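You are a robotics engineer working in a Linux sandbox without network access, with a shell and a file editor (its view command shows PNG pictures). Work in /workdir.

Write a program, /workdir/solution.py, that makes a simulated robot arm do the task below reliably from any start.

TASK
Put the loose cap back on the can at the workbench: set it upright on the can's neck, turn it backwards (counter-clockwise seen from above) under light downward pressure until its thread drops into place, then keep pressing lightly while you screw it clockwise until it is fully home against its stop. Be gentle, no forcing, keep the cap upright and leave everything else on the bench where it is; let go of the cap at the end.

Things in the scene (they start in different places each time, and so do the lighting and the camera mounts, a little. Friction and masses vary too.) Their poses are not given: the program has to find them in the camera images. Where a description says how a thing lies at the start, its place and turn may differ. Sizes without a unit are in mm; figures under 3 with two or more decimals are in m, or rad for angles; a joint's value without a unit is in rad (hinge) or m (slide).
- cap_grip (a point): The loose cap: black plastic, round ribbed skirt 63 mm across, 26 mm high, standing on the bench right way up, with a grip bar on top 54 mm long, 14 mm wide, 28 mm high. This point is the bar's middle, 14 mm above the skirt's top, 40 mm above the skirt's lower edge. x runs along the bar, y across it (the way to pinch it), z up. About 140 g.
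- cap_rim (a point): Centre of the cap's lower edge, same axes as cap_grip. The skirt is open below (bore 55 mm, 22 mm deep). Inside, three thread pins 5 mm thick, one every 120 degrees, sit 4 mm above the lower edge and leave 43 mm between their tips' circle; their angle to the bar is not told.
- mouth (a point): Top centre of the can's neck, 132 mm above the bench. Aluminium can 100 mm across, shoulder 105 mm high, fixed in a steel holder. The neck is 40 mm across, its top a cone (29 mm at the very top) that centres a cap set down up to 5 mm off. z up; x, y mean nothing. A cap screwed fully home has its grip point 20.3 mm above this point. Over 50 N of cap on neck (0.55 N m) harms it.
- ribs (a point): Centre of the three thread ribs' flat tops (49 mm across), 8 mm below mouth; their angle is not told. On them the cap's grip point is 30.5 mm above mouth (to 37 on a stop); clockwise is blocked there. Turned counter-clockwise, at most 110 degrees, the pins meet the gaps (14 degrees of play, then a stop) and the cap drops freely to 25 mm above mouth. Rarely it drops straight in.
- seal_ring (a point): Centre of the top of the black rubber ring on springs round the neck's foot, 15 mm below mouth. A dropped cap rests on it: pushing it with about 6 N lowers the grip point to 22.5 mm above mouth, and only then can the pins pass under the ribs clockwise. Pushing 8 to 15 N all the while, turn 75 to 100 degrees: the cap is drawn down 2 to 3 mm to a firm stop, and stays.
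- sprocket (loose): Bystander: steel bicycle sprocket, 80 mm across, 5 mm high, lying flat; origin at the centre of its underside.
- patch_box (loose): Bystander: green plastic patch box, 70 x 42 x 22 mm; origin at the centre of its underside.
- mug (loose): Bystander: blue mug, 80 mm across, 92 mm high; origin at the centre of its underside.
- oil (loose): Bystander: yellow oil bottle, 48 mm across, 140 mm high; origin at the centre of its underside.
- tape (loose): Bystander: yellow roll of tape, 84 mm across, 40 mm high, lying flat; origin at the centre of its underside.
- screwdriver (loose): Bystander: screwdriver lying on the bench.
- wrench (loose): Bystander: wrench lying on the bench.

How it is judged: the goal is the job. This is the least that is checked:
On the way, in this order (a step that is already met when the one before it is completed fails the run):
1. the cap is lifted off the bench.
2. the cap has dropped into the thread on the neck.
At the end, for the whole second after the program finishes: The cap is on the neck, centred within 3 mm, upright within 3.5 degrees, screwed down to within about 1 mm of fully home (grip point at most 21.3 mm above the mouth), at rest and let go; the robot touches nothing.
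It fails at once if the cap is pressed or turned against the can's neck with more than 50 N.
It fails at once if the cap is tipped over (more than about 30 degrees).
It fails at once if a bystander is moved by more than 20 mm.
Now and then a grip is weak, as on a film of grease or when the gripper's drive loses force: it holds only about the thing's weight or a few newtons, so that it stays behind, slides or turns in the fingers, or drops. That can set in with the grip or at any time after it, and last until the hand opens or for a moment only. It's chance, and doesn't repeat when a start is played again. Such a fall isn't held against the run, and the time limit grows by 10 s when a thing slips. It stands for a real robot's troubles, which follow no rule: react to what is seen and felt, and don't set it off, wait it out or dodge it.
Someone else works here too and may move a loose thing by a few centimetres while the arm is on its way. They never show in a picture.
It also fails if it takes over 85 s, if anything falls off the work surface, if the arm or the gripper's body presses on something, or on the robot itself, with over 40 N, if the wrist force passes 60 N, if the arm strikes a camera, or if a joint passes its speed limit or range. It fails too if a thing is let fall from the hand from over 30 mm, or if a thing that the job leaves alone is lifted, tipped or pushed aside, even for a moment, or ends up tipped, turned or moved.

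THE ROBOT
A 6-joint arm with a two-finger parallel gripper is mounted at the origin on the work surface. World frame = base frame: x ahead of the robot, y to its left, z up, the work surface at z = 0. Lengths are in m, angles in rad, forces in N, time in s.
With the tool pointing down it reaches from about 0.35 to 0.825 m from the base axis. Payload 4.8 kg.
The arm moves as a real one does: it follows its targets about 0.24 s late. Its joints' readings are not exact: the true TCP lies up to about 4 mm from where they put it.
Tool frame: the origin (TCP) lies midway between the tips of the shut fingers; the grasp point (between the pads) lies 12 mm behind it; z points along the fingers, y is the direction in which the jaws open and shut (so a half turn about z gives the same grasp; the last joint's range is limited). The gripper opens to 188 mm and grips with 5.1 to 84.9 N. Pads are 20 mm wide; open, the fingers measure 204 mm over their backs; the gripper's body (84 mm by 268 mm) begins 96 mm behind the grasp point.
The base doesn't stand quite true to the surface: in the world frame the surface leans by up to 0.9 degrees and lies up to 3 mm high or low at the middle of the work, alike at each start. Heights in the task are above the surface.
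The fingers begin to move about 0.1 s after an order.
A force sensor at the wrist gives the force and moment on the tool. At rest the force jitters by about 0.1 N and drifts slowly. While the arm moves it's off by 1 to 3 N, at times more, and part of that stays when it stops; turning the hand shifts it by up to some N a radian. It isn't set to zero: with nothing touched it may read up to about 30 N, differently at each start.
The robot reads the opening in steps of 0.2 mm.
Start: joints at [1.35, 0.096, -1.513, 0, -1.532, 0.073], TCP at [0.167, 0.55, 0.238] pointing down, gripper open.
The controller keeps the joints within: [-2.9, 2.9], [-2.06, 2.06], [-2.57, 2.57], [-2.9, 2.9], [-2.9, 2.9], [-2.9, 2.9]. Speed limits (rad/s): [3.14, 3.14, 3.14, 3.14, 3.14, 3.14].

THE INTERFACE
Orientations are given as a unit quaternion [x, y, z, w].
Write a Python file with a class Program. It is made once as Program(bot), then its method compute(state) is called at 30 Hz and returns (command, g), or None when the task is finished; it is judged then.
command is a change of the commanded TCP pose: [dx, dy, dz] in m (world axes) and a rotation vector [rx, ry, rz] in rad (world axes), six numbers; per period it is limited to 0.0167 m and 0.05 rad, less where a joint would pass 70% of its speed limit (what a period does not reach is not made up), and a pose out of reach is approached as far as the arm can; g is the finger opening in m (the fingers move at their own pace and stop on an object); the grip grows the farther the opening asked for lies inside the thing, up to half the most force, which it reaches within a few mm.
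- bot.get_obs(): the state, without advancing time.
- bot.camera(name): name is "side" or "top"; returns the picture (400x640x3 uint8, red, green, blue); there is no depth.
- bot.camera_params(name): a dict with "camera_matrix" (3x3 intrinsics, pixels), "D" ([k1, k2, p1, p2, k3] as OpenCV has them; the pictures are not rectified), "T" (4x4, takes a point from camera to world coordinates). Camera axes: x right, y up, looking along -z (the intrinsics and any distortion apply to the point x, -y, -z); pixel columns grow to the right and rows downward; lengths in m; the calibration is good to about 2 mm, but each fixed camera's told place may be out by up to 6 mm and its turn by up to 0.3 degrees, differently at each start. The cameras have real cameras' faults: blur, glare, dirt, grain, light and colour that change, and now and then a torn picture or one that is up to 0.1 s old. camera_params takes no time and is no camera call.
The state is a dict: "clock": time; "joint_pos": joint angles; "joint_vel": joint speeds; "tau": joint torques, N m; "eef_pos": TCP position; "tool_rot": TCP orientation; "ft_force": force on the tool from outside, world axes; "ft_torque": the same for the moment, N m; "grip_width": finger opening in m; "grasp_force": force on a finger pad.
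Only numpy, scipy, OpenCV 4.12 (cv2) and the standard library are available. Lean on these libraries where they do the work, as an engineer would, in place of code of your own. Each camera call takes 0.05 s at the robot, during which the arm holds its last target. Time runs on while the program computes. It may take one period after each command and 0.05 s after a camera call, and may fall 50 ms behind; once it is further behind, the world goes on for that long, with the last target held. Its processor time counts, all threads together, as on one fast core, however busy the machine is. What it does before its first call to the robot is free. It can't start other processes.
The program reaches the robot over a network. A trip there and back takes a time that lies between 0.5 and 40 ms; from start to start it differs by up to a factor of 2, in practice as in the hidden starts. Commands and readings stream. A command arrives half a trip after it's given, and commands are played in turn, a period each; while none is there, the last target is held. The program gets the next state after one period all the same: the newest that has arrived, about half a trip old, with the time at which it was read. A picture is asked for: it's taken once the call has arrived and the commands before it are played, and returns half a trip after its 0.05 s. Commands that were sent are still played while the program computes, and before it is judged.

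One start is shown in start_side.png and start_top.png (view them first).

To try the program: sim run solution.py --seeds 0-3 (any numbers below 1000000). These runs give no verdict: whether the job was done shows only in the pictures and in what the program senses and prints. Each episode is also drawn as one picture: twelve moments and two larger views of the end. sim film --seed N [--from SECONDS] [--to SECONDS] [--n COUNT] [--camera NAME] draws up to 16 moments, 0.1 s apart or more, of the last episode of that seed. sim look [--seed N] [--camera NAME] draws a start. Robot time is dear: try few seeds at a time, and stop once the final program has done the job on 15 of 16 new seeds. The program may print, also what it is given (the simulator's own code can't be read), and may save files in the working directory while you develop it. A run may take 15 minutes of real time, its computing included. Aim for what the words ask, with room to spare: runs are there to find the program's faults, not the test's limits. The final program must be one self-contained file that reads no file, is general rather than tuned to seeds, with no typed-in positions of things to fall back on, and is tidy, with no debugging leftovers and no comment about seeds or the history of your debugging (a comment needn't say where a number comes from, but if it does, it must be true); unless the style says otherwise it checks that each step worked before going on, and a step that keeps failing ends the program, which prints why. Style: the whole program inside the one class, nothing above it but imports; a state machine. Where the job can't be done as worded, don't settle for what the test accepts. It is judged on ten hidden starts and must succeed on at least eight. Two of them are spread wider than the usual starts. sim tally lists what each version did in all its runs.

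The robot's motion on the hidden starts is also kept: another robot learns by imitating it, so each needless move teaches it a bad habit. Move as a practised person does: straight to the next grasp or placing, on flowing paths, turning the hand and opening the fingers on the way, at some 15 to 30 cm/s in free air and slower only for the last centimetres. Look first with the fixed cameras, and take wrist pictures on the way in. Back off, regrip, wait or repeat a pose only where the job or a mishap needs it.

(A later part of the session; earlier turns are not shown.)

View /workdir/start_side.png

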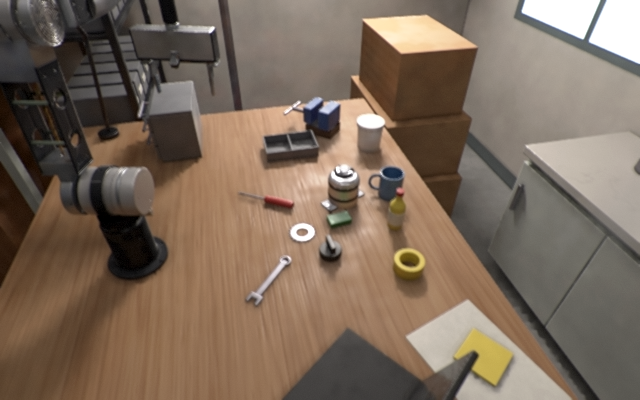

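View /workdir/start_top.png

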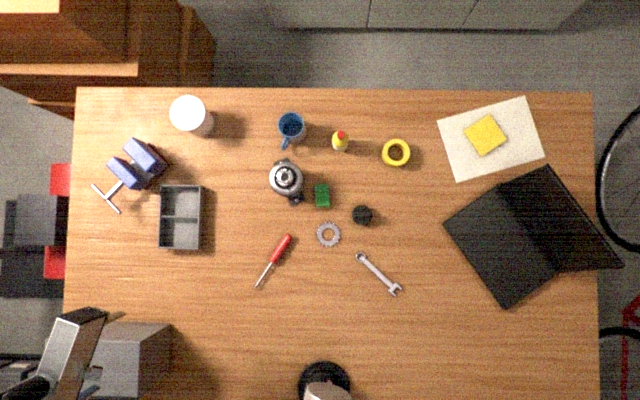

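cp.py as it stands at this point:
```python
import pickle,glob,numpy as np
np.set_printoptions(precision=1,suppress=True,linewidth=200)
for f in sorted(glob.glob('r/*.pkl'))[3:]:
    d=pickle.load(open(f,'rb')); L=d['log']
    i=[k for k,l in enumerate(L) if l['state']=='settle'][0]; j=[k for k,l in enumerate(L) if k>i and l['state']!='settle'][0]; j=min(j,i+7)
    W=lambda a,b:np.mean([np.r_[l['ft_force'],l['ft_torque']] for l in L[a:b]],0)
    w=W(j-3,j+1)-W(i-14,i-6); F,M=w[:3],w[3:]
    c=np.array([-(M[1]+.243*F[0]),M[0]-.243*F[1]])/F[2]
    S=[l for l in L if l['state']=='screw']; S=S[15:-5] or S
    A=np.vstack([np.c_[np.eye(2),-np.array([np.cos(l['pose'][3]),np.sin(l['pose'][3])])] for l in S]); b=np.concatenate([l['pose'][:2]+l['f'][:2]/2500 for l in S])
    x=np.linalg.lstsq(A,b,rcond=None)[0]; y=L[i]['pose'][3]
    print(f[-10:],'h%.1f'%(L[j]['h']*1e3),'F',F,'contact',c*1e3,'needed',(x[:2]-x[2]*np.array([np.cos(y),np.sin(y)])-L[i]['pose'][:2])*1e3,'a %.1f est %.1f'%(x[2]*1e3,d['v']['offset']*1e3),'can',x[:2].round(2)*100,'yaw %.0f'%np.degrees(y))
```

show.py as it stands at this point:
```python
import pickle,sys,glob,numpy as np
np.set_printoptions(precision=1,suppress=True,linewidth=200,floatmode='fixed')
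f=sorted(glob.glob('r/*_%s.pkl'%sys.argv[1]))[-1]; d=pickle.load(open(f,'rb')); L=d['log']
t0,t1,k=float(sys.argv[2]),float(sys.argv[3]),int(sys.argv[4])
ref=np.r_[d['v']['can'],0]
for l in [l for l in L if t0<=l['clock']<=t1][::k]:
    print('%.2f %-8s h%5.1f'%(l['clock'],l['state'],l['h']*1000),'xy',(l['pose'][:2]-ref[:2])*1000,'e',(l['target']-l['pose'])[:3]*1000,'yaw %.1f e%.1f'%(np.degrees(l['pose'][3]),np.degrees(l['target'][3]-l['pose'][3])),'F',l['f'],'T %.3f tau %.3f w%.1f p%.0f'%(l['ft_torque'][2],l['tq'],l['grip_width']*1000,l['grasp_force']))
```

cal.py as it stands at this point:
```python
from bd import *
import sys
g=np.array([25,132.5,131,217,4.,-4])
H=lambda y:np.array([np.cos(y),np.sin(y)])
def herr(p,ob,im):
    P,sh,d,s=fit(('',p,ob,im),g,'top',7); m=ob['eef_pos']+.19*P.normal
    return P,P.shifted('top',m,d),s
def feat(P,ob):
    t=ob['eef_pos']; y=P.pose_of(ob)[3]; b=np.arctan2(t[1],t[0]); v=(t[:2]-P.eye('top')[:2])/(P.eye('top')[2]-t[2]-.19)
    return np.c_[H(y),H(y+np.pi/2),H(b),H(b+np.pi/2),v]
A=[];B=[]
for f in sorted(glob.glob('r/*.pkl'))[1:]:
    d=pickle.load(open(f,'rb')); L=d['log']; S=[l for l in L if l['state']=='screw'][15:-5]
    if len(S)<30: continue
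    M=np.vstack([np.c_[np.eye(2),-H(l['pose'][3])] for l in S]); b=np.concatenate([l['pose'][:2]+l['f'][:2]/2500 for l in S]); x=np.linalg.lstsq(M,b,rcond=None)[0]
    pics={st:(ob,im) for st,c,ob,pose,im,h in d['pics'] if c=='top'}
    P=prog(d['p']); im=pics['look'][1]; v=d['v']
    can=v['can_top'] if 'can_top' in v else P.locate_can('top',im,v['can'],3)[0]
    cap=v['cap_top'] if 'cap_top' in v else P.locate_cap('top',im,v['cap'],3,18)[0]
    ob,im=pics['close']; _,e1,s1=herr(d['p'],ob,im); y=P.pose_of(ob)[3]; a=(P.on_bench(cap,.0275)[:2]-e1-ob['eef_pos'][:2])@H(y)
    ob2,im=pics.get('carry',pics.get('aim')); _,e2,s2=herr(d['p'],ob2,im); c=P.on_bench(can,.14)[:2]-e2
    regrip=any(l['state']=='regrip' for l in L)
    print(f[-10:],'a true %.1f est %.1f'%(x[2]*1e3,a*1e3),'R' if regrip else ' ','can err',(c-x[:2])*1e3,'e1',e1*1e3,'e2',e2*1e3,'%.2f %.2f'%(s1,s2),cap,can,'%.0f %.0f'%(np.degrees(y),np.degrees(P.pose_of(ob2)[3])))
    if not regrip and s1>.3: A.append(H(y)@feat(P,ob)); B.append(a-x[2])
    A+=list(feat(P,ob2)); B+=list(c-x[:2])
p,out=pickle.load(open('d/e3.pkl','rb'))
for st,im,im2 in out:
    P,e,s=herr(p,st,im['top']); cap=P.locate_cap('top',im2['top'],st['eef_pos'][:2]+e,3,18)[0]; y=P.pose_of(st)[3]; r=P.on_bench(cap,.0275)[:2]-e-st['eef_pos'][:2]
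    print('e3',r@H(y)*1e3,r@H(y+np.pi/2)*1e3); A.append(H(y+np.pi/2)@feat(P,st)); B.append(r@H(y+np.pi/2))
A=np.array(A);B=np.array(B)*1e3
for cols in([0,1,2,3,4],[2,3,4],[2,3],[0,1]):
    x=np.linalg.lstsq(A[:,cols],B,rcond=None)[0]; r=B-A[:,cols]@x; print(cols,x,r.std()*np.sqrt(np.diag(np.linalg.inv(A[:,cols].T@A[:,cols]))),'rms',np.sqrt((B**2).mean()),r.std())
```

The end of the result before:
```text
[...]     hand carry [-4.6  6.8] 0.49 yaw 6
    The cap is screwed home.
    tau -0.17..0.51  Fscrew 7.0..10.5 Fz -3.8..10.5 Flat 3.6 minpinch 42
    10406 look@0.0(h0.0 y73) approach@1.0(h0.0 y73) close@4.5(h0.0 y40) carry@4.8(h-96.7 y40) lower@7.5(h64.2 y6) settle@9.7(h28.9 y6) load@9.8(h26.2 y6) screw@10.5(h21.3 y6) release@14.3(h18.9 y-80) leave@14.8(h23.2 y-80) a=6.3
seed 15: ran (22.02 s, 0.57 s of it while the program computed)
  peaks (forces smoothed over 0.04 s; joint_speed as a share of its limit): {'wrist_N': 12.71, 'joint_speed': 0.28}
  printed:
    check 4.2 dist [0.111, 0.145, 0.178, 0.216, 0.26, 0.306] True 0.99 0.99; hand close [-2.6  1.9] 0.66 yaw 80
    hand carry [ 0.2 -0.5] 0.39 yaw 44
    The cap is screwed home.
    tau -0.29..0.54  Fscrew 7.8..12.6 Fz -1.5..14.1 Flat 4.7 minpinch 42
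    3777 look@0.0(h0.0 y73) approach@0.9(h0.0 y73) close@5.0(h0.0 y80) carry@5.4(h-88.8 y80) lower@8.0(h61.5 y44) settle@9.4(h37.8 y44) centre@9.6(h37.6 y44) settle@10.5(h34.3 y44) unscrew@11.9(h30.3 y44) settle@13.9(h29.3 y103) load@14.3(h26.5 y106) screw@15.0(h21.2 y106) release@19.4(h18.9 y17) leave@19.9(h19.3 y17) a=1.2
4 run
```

```bash
cd /workdir; export OMP_NUM_THREADS=1 OPENBLAS_NUM_THREADS=1; sed -i 's/g=np.array(\[25,132.5,131,217,4.,-4\])/g=np.array([25,133,128,214,4.,0])/' cal.py; python3 cal.py | tail -13; python3 cp.py | tail -6; python3 show.py 3777 9.2 20.6 5; python3 show.py 10406 9.5 15 5
```

```text
61_292.pkl a true -2.5 est -4.9   can err [-1.72  1.02] e1 [-0.32 -5.18] e2 [ 0.53 -4.39] 0.59 0.49 [ 0.57 -0.25] [0.52 0.26] -42 -13
0_8432.pkl a true 0.9 est 1.4   can err [-2.62  3.64] e1 [7.21 3.35] e2 [6.37 1.75] 0.51 0.52 [0.59 0.1 ] [ 0.63 -0.09] -59 -49
_10406.pkl a true 6.3 est 3.1   can err [-2.65  2.76] e1 [-2.58  4.49] e2 [-1.72  4.43] 0.63 0.52 [0.61 0.22] [ 0.63 -0.19] 40 6
8_6446.pkl a true 6.4 est 4.2   can err [0.23 4.73] e1 [1.63 3.74] e2 [-1.38  2.31] 0.45 0.37 [0.56 0.25] [ 0.62 -0.27] -49 -49
7_3931.pkl a true -0.1 est -2.0   can err [-1.35 -0.05] e1 [2.98 3.5 ] e2 [2.62 2.72] 0.59 0.61 [0.53 0.15] [ 0.53 -0.21] 94 1
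3_3777.pkl a true -1.4 est 2.1   can err [-6.5   1.83] e1 [-0.4   0.67] e2 [2.76 0.16] 0.65 0.42 [ 0.53 -0.11] [0.64 0.25] 80 44
e3 -5.177554431834513 1.2562118987631958
e3 -2.156986852385506 3.4616006478010943
e3 -1.7712881653699275 1.947824610646201
[0, 1, 2, 3, 4] [ 0.05  0.86 -2.04  1.1  -0.22] [0.44 0.55 0.63 0.47 1.65] rms 2.4637010377385256 1.5153050198441484
[2, 3, 4] [-1.82  1.66 -0.73] [0.44 0.31 1.63] rms 2.4637010377385256 1.5485604915798292
[2, 3] [-1.95  1.67] [0.33 0.31] rms 2.4637010377385256 1.5485131428372432
[0, 1] [-1.32  1.78] [0.36 0.44] rms 2.4637010377385256 1.9385633485375808
61_292.pkl h28.5 F [ 0.3 -0.4  4.8] contact [-0.8 -3.6] needed [-0.5 -0. ] a -2.5 est -1.5 can [52. 27.] yaw -13
0_8432.pkl h35.9 F [-0.7  0.8  7.8] contact [ 24.7 -25.1] needed [ 1.9 -3.5] a 0.9 est 3.6 can [ 63. -10.] yaw -49
_10406.pkl h26.2 F [-1.8 -1.6  2.7] contact [ 11.3 -33.4] needed [-0.5 -1. ] a 6.3 est 6.3 can [ 64. -20.] yaw 6
8_6446.pkl h36.8 F [-0.1  0.9  7.6] contact [  4.2 -27.6] needed [-0.9 -2.4] a 6.4 est 6.7 can [ 62. -27.] yaw -49
7_3931.pkl h37.1 F [0.5 0.4 7.5] contact [-21.6  11.2] needed [-3.7  2. ] a -0.1 est -2.2 can [ 53. -21.] yaw 1
3_3777.pkl h37.6 F [-0.9  0.2  7.6] contact [29.1  5.3] needed [ 5.4 -0.2] a -1.4 est 1.2 can [65. 25.] yaw 44
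9.22 lower    h 38.4 xy [-1.9  0.7] e [-0.0  0.1 -2.9] yaw 43.8 e-0.1 F [-0.2 -0.2 -0.1] T 0.083 tau 0.138 w13.7 p42
9.38 settle   h 37.8 xy [-1.9  0.7] e [ 0.0  0.1 -2.2] yaw 43.8 e-0.1 F [-0.7  0.0  4.3] T 0.091 tau 0.137 w13.7 p42
9.55 settle   h 37.6 xy [-1.9  0.7] e [ 0.1  0.1 -2.0] yaw 43.8 e-0.1 F [-1.0  0.0  7.3] T 0.090 tau 0.135 w13.7 p42
9.72 centre   h 37.5 xy [-1.9  0.7] e [ 1.6  0.3 -1.9] yaw 43.8 e-0.1 F [-1.1  0.2  7.3] T 0.094 tau 0.136 w13.7 p42
9.88 centre   h 37.2 xy [-2.0  0.5] e [ 3.1  0.6 -0.6] yaw 44.1 e-0.4 F [-1.3  0.2 12.9] T 0.106 tau 0.051 w13.7 p42
10.05 centre   h 37.1 xy [-1.9  0.6] e [4.5 0.7 1.0] yaw 44.2 e-0.5 F [-1.2  0.4 13.1] T 0.101 tau -0.085 w13.7 p42
10.22 centre   h 37.3 xy [-1.6  0.8] e [5.7 0.5 1.6] yaw 43.9 e-0.2 F [-3.4 -0.3 12.0] T 0.072 tau -0.159 w13.7 p42
10.38 centre   h 37.3 xy [-0.8  1.1] e [6.4 0.4 1.8] yaw 43.9 e-0.2 F [-3.1 -0.7  9.3] T 0.067 tau -0.160 w13.7 p42
10.55 settle   h 34.9 xy [2.5 2.6] e [ 0.1 -0.5  2.5] yaw 44.0 e-0.2 F [-0.2 -0.2 -0.1] T 0.087 tau -0.138 w13.7 p42
10.72 settle   h 35.5 xy [2.3 2.6] e [ 0.3 -0.5  0.1] yaw 44.0 e-0.2 F [-0.2 -0.4 -0.7] T 0.088 tau 0.063 w13.7 p42
10.88 settle   h 35.5 xy [2.4 2.5] e [ 0.1 -0.4 -1.2] yaw 43.9 e-0.2 F [-0.4 -0.1 -0.1] T 0.088 tau 0.146 w13.7 p42
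11.05 settle   h 34.4 xy [3.2 2.2] e [-0.7 -0.1 -1.4] yaw 43.8 e-0.1 F [-0.3  0.2 -0.2] T 0.101 tau 0.142 w13.7 p42
11.22 settle   h 33.1 xy [2.8 1.9] e [-0.3  0.2 -1.4] yaw 43.8 e-0.1 F [-0.4 -0.3 -0.1] T 0.078 tau 0.148 w13.7 p42
11.38 settle   h 32.2 xy [2.7 1.8] e [-0.2  0.3 -1.8] yaw 43.8 e-0.1 F [-0.1 -0.7 -0.3] T 0.093 tau 0.141 w13.7 p42
11.55 settle   h 31.1 xy [2.7 1.7] e [-0.2  0.4 -2.0] yaw 43.8 e-0.1 F [ 0.1 -0.5  0.2] T 0.087 tau 0.144 w13.7 p42
11.72 settle   h 30.5 xy [2.7 1.7] e [-0.2  0.4 -2.3] yaw 43.8 e-0.1 F [ 0.1 -1.2  1.9] T 0.091 tau 0.139 w13.7 p42
11.88 unscrew  h 30.3 xy [2.7 1.7] e [-0.2  0.4 -2.2] yaw 43.8 e0.1 F [ 0.1 -0.9  5.6] T 0.084 tau 0.163 w13.7 p42
12.05 unscrew  h 30.3 xy [2.7 1.7] e [-0.1  0.3 -2.1] yaw 43.9 e4.4 F [-0.1 -0.6  7.7] T 0.028 tau -0.207 w13.7 p42
12.22 unscrew  h 30.2 xy [1.9 1.5] e [ 0.8  0.4 -2.1] yaw 46.2 e7.8 F [-0.6 -1.3  8.6] T 0.020 tau -0.235 w13.7 p42
12.38 unscrew  h 30.2 xy [1.8 1.5] e [ 0.8  0.3 -2.1] yaw 50.8 e9.0 F [-1.8 -1.0  8.4] T 0.004 tau -0.255 w13.7 p42
12.55 unscrew  h 30.2 xy [1.7 1.6] e [ 1.0  0.1 -2.0] yaw 56.2 e9.3 F [-2.1 -1.2  8.7] T 0.006 tau -0.250 w13.7 p42
12.72 unscrew  h 30.2 xy [1.8 1.5] e [ 1.0  0.1 -2.1] yaw 61.8 e9.4 F [-1.4  0.0  8.9] T 0.034 tau -0.254 w13.7 p42
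12.88 unscrew  h 30.1 xy [1.8 1.6] e [ 1.0  0.0 -1.9] yaw 67.5 e9.5 F [-0.8 -0.1  8.0] T 0.048 tau -0.254 w13.7 p42
13.05 unscrew  h 30.2 xy [1.9 1.4] e [ 1.0  0.2 -1.9] yaw 73.2 e9.5 F [-1.7 -0.2  9.5] T 0.039 tau -0.257 w13.7 p42
13.22 unscrew  h 30.1 xy [1.8 1.5] e [ 1.1  0.0 -1.6] yaw 79.0 e9.4 F [-1.5  0.0 10.2] T 0.087 tau -0.211 w13.7 p42
13.38 unscrew  h 30.1 xy [1.4 1.4] e [ 1.3  0.1 -1.4] yaw 84.7 e9.4 F [-2.8 -1.1  9.8] T 0.066 tau -0.239 w13.7 p42
13.55 unscrew  h 30.2 xy [1.5 1.2] e [ 1.4  0.3 -1.4] yaw 90.4 e9.5 F [-2.3 -0.3  9.3] T 0.057 tau -0.264 w13.7 p42
13.72 unscrew  h 30.0 xy [1.2 1.6] e [ 1.7 -0.1 -1.2] yaw 96.2 e9.4 F [-0.8  0.8  7.9] T 0.136 tau -0.179 w13.7 p42
13.88 unscrew  h 29.3 xy [0.8 1.7] e [ 2.2 -0.2 -0.8] yaw 102.0 e3.8 F [-0.6  0.1  3.4] T 0.164 tau -0.147 w13.7 p42
14.05 settle   h 29.2 xy [1.0 1.2] e [ 1.9  0.3 -2.6] yaw 106.2 e-0.5 F [-0.6 -0.0  0.0] T 0.159 tau -0.127 w13.7 p42
14.22 settle   h 27.8 xy [1.2 0.9] e [ 1.7  0.6 -3.1] yaw 106.3 e-0.5 F [-0.0 -1.1  0.1] T 0.188 tau 0.170 w13.7 p42
14.38 load     h 25.8 xy [1.9 1.1] e [ 1.0  0.4 -3.2] yaw 106.0 e-0.3 F [-0.0 -0.7 -0.0] T 0.172 tau 0.184 w13.7 p42
14.55 load     h 25.1 xy [2.3 1.4] e [ 0.6  0.1 -4.6] yaw 105.9 e-0.2 F [-1.2 -0.9  3.2] T 0.192 tau 0.201 w13.7 p42
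14.72 load     h 24.1 xy [2.9 1.7] e [-0.4 -0.3 -4.4] yaw 105.8 e-0.1 F [-3.8 -1.7  4.5] T 0.159 tau 0.169 w13.7 p42
14.88 load     h 22.1 xy [3.0 1.6] e [-0.9 -0.6 -2.3] yaw 105.8 e-0.1 F [-4.1 -2.1  6.8] T 0.156 tau 0.154 w13.7 p42
15.05 screw    h 21.1 xy [2.9 1.6] e [-1.3 -0.8 -1.3] yaw 105.8 e-0.8 F [-3.4 -1.7  8.0] T 0.165 tau 0.146 w13.7 p42
15.22 screw    h 20.4 xy [2.9 1.6] e [-1.6 -0.9 -0.6] yaw 105.5 e-3.8 F [-2.7 -1.1  8.5] T 0.323 tau 0.343 w13.7 p42
15.38 screw    h 19.9 xy [3.0 1.5] e [-1.9 -0.9 -0.1] yaw 103.5 e-5.3 F [-2.0 -1.3  9.6] T 0.345 tau 0.382 w13.7 p42
15.55 screw    h 19.4 xy [3.1 1.4] e [-2.1 -0.9  0.4] yaw 100.5 e-6.6 F [-1.8 -1.2  9.9] T 0.357 tau 0.386 w13.7 p42
15.72 screw    h 19.0 xy [3.1 1.4] e [-2.3 -0.9  0.8] yaw 96.7 e-8.4 F [-1.3 -1.3  9.9] T 0.348 tau 0.392 w13.7 p42
15.88 screw    h 18.9 xy [3.3 1.5] e [-2.6 -1.0  0.9] yaw 91.8 e-10.6 F [-1.0 -0.0 12.6] T 0.402 tau 0.457 w13.7 p42
16.05 screw    h 18.9 xy [3.4 1.6] e [-2.9 -1.1  0.8] yaw 85.6 e-11.6 F [-1.2 -0.8 11.9] T 0.372 tau 0.421 w13.7 p42
16.22 screw    h 18.9 xy [3.4 1.4] e [-3.1 -0.9  0.8] yaw 78.8 e-11.9 F [-0.2  0.4 11.0] T 0.357 tau 0.414 w13.7 p42
16.38 screw    h 18.9 xy [3.5 1.3] e [-3.2 -0.7  0.8] yaw 71.7 e-11.9 F [-0.0  0.6 11.1] T 0.351 tau 0.415 w13.7 p42
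16.55 screw    h 18.9 xy [3.5 1.1] e [-3.4 -0.4  0.8] yaw 64.5 e-11.9 F [-0.2  0.7 10.8] T 0.341 tau 0.405 w13.7 p42
16.72 screw    h 18.9 xy [3.5 0.9] e [-3.5 -0.1  0.8] yaw 57.3 e-11.9 F [-0.2  0.5 11.8] T 0.329 tau 0.408 w13.7 p42
16.88 screw    h 18.9 xy [3.5 0.7] e [-3.6  0.3  0.8] yaw 50.1 e-11.4 F [ 0.1 -0.2 11.0] T 0.302 tau 0.407 w13.7 p42
17.05 screw    h 18.9 xy [3.5 0.4] e [-3.7  0.6  0.8] yaw 43.2 e-9.2 F [-0.0  0.4 11.9] T 0.300 tau 0.406 w13.7 p42
17.22 screw    h 18.9 xy [3.6 0.2] e [-3.8  0.8  0.8] yaw 37.5 e-6.6 F [-0.3  0.6 10.9] T 0.286 tau 0.412 w13.7 p42
17.38 screw    h 18.9 xy [3.6 0.1] e [-3.8  1.0  0.8] yaw 33.4 e-4.5 F [-0.5 -0.2 11.3] T 0.281 tau 0.415 w13.7 p42
17.55 screw    h 18.9 xy [ 3.6 -0.0] e [-3.8  1.1  0.8] yaw 30.5 e-3.0 F [-0.0 -0.1 10.8] T 0.270 tau 0.399 w13.7 p42
17.72 screw    h 19.0 xy [ 3.6 -0.1] e [-3.9  1.2  0.8] yaw 28.6 e-2.2 F [-0.3  0.4 11.3] T 0.260 tau 0.407 w13.7 p42
17.88 screw    h 18.9 xy [ 3.6 -0.1] e [-3.9  1.3  0.8] yaw 27.2 e-2.0 F [-0.5  0.2 11.4] T 0.270 tau 0.406 w13.7 p42
18.05 screw    h 18.9 xy [ 3.6 -0.2] e [-3.9  1.3  0.8] yaw 25.9 e-1.9 F [-0.3  0.2 11.7] T 0.261 tau 0.423 w13.7 p42
18.22 screw    h 18.9 xy [ 3.6 -0.2] e [-3.9  1.4  0.8] yaw 24.8 e-1.9 F [-0.2 -0.2 11.3] T 0.244 tau 0.417 w13.7 p42
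18.38 screw    h 18.9 xy [ 3.6 -0.2] e [-3.9  1.5  0.8] yaw 23.6 e-1.8 F [-0.2 -0.1 11.2] T 0.249 tau 0.413 w13.7 p42
18.55 screw    h 18.9 xy [ 3.6 -0.3] e [-4.0  1.5  0.8] yaw 22.5 e-1.9 F [-0.1 -0.4 11.0] T 0.251 tau 0.410 w13.7 p42
18.72 screw    h 18.9 xy [ 3.6 -0.2] e [-4.0  1.5  0.8] yaw 21.3 e-1.9 F [ 0.2 -0.3 11.2] T 0.252 tau 0.404 w13.7 p42
18.88 screw    h 18.9 xy [ 3.6 -0.2] e [-4.0  1.5  0.8] yaw 20.2 e-1.9 F [-0.4 -0.3 11.0] T 0.221 tau 0.408 w13.7 p42
19.05 screw    h 18.9 xy [ 3.6 -0.2] e [-4.0  1.5  0.8] yaw 19.0 e-1.9 F [-0.2 -0.8 10.9] T 0.236 tau 0.420 w13.7 p42
19.22 screw    h 19.0 xy [ 3.5 -0.3] e [-3.9  1.6  0.8] yaw 17.9 e-1.9 F [-0.2 -1.2 11.3] T 0.277 tau 0.453 w13.7 p42
19.38 release  h 18.9 xy [ 3.4 -0.5] e [-3.8  1.7  6.2] yaw 16.8 e0.4 F [-1.9 -1.3 11.9] T 0.342 tau 0.537 w13.7 p43
19.55 release  h 19.0 xy [ 3.2 -0.5] e [-3.6  1.8  7.9] yaw 16.7 e0.5 F [-0.4 -0.9  9.1] T 0.241 tau 0.033 w13.7 p42
19.72 release  h 19.8 xy [ 3.2 -0.5] e [-3.6  1.8  7.1] yaw 16.9 e0.3 F [ 0.2 -0.6  8.1] T 0.129 tau -0.043 w13.7 p42
19.88 release  h 19.2 xy [ 2.8 -0.3] e [-3.2  1.6  7.9] yaw 16.9 e0.3 F [-0.4  0.2  1.0] T 0.018 tau -0.148 w20.5 p0
20.05 leave    h 21.9 xy [ 0.6 -0.0] e [-1.0  1.3 15.5] yaw 17.1 e0.1 F [-0.2 -0.4  1.1] T 0.011 tau -0.137 w49.6 p0
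20.22 leave    h 30.1 xy [-0.2  0.9] e [-0.2  0.3 35.5] yaw 17.3 e-0.0 F [-0.1 -0.5  0.5] T 0.017 tau -0.137 w51.9 p0
20.38 leave    h 50.3 xy [-0.1  1.5] e [-0.3 -0.2 37.8] yaw 17.3 e-0.1 F [-0.2  0.3  0.3] T 0.015 tau -0.151 w51.9 p0
20.55 leave    h 74.1 xy [0.3 1.8] e [-0.7 -0.6 17.8] yaw 17.3 e-0.1 F [-0.1  0.1  2.0] T 0.008 tau -0.140 w51.9 p0
9.53 lower    h 29.5 xy [-6.9  1.1] e [ 0.7 -0.0 -3.2] yaw 6.0 e-0.3 F [-0.2 -0.1  1.5] T -0.255 tau -0.092 w13.7 p42
9.69 settle   h 28.7 xy [-7.1  0.9] e [ 0.9  0.2 -2.5] yaw 6.0 e-0.3 F [-0.4 -1.0  5.5] T -0.158 tau 0.277 w13.7 p42
9.86 load     h 25.6 xy [-7.9  0.7] e [ 1.5  0.3 -1.5] yaw 5.9 e-0.2 F [-1.2 -1.1 -0.7] T -0.177 tau 0.269 w13.7 p42
10.03 load     h 24.7 xy [-7.9  0.6] e [ 1.2  0.3 -2.7] yaw 5.9 e-0.2 F [-3.5 -0.8  1.9] T -0.117 tau 0.331 w13.7 p42
10.19 load     h 23.4 xy [-7.1  0.7] e [ 0.1  0.3 -3.6] yaw 5.8 e-0.1 F [-3.1  0.6  3.4] T -0.243 tau 0.160 w13.7 p42
10.36 load     h 22.0 xy [-6.7  0.6] e [-0.5  0.4 -2.3] yaw 5.8 e-0.1 F [-2.8  0.8  6.0] T -0.249 tau 0.109 w13.7 p42
10.53 screw    h 21.0 xy [-6.7  0.6] e [-0.8  0.7 -1.3] yaw 5.8 e-1.5 F [-2.7  0.8  7.4] T -0.251 tau 0.102 w13.7 p42
10.69 screw    h 20.5 xy [-6.7  0.6] e [-1.1  1.1 -0.8] yaw 5.2 e-4.2 F [-2.3  0.8  8.0] T -0.137 tau 0.287 w13.7 p42
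10.86 screw    h 20.1 xy [-6.6  0.5] e [-1.1  1.6 -0.4] yaw 2.9 e-5.4 F [-1.5  0.9  8.6] T -0.129 tau 0.317 w13.7 p42
11.03 screw    h 19.8 xy [-6.7  0.6] e [-1.1  2.1 -0.1] yaw -0.3 e-6.8 F [-0.8  1.4  9.2] T -0.118 tau 0.307 w13.7 p42
11.19 screw    h 19.5 xy [-6.8  0.7] e [-0.9  2.7  0.1] yaw -4.3 e-8.6 F [-1.4  0.9  9.5] T -0.103 tau 0.312 w13.7 p42
11.36 screw    h 19.4 xy [-6.8  0.8] e [-0.7  3.3  0.3] yaw -9.5 e-10.6 F [-1.0  1.3 10.2] T -0.083 tau 0.327 w13.7 p42
11.53 screw    h 19.3 xy [-6.7  1.4] e [-0.5  3.6  0.4] yaw -15.8 e-11.4 F [-1.8  1.1  9.5] T -0.060 tau 0.329 w13.7 p42
11.69 screw    h 19.2 xy [-6.5  2.2] e [-0.4  3.5  0.5] yaw -22.8 e-11.6 F [-1.5  1.1  9.7] T -0.059 tau 0.318 w13.7 p42
11.86 screw    h 19.3 xy [-6.2  3.0] e [-0.2  3.3  0.4] yaw -29.9 e-11.7 F [-1.0  1.2  9.2] T -0.024 tau 0.315 w13.7 p42
12.03 screw    h 19.3 xy [-5.8  3.9] e [-0.1  3.0  0.4] yaw -37.0 e-11.7 F [-0.7  0.4 10.2] T -0.012 tau 0.311 w13.7 p42
12.19 screw    h 19.3 xy [-5.5  4.7] e [0.3 2.7 0.4] yaw -44.2 e-11.7 F [-0.3  1.2  9.2] T 0.011 tau 0.301 w13.7 p42
12.36 screw    h 19.4 xy [-5.2  5.3] e [0.6 2.5 0.3] yaw -51.3 e-11.0 F [0.4 0.8 9.6] T 0.039 tau 0.299 w13.7 p42
12.53 screw    h 18.8 xy [-4.9  5.7] e [0.7 2.2 0.9] yaw -58.1 e-8.6 F [0.5 0.4 9.4] T 0.086 tau 0.314 w13.7 p42
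12.69 screw    h 18.8 xy [-4.3  6.0] e [0.4 2.1 0.8] yaw -63.5 e-6.1 F [-0.1  0.5 10.5] T 0.113 tau 0.293 w13.7 p42
12.86 screw    h 18.8 xy [-3.7  6.1] e [0.0 2.1 0.9] yaw -67.4 e-4.2 F [ 0.3  1.4 10.2] T 0.133 tau 0.303 w13.7 p42
13.03 screw    h 18.8 xy [-3.3  6.2] e [-0.3  2.0  0.9] yaw -70.1 e-2.8 F [-0.8  1.4 10.2] T 0.139 tau 0.307 w13.7 p42
13.19 screw    h 18.9 xy [-3.1  6.3] e [-0.3  2.0  0.8] yaw -71.9 e-2.1 F [ 0.1  0.9 10.0] T 0.149 tau 0.303 w13.7 p42
13.36 screw    h 18.9 xy [-3.0  6.3] e [-0.4  2.0  0.8] yaw -73.3 e-1.9 F [-0.2  0.5 10.0] T 0.165 tau 0.303 w13.7 p42
13.53 screw    h 18.9 xy [-2.8  6.4] e [-0.4  2.0  0.8] yaw -74.5 e-1.8 F [-0.2  0.4 10.1] T 0.171 tau 0.305 w13.7 p42
13.69 screw    h 18.9 xy [-2.7  6.4] e [-0.4  1.9  0.8] yaw -75.7 e-1.8 F [-0.0  0.4  9.8] T 0.156 tau 0.314 w13.7 p42
13.86 screw    h 18.9 xy [-2.6  6.4] e [-0.4  2.0  0.8] yaw -76.8 e-1.8 F [0.0 0.4 9.8] T 0.164 tau 0.298 w13.7 p42
14.03 screw    h 18.9 xy [-2.4  6.5] e [-0.4  1.9  0.8] yaw -78.0 e-1.8 F [0.3 0.9 9.8] T 0.198 tau 0.330 w13.7 p42
14.19 screw    h 18.9 xy [-2.3  6.6] e [-0.5  1.8  0.8] yaw -79.1 e-1.8 F [0.1 1.0 9.9] T 0.253 tau 0.396 w13.7 p42
14.36 release  h 18.9 xy [-2.1  6.9] e [-0.7  1.5  8.0] yaw -80.0 e0.5 F [0.4 1.1 9.7] T 0.364 tau 0.505 w13.7 p42
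14.53 release  h 19.9 xy [-2.1  7.0] e [-0.8  1.5  6.9] yaw -79.9 e0.4 F [0.2 0.6 5.4] T 0.303 tau 0.051 w13.7 p42
14.69 release  h 20.6 xy [-2.5  7.3] e [-0.4  1.1  6.3] yaw -80.0 e0.5 F [ 0.7 -0.2 -2.9] T 0.046 tau -0.153 w15.6 p0
14.86 leave    h 24.0 xy [-3.8  8.2] e [0.9 0.2 9.6] yaw -79.8 e0.3 F [0.2 0.5 0.7] T 0.047 tau -0.138 w47.1 p0
```

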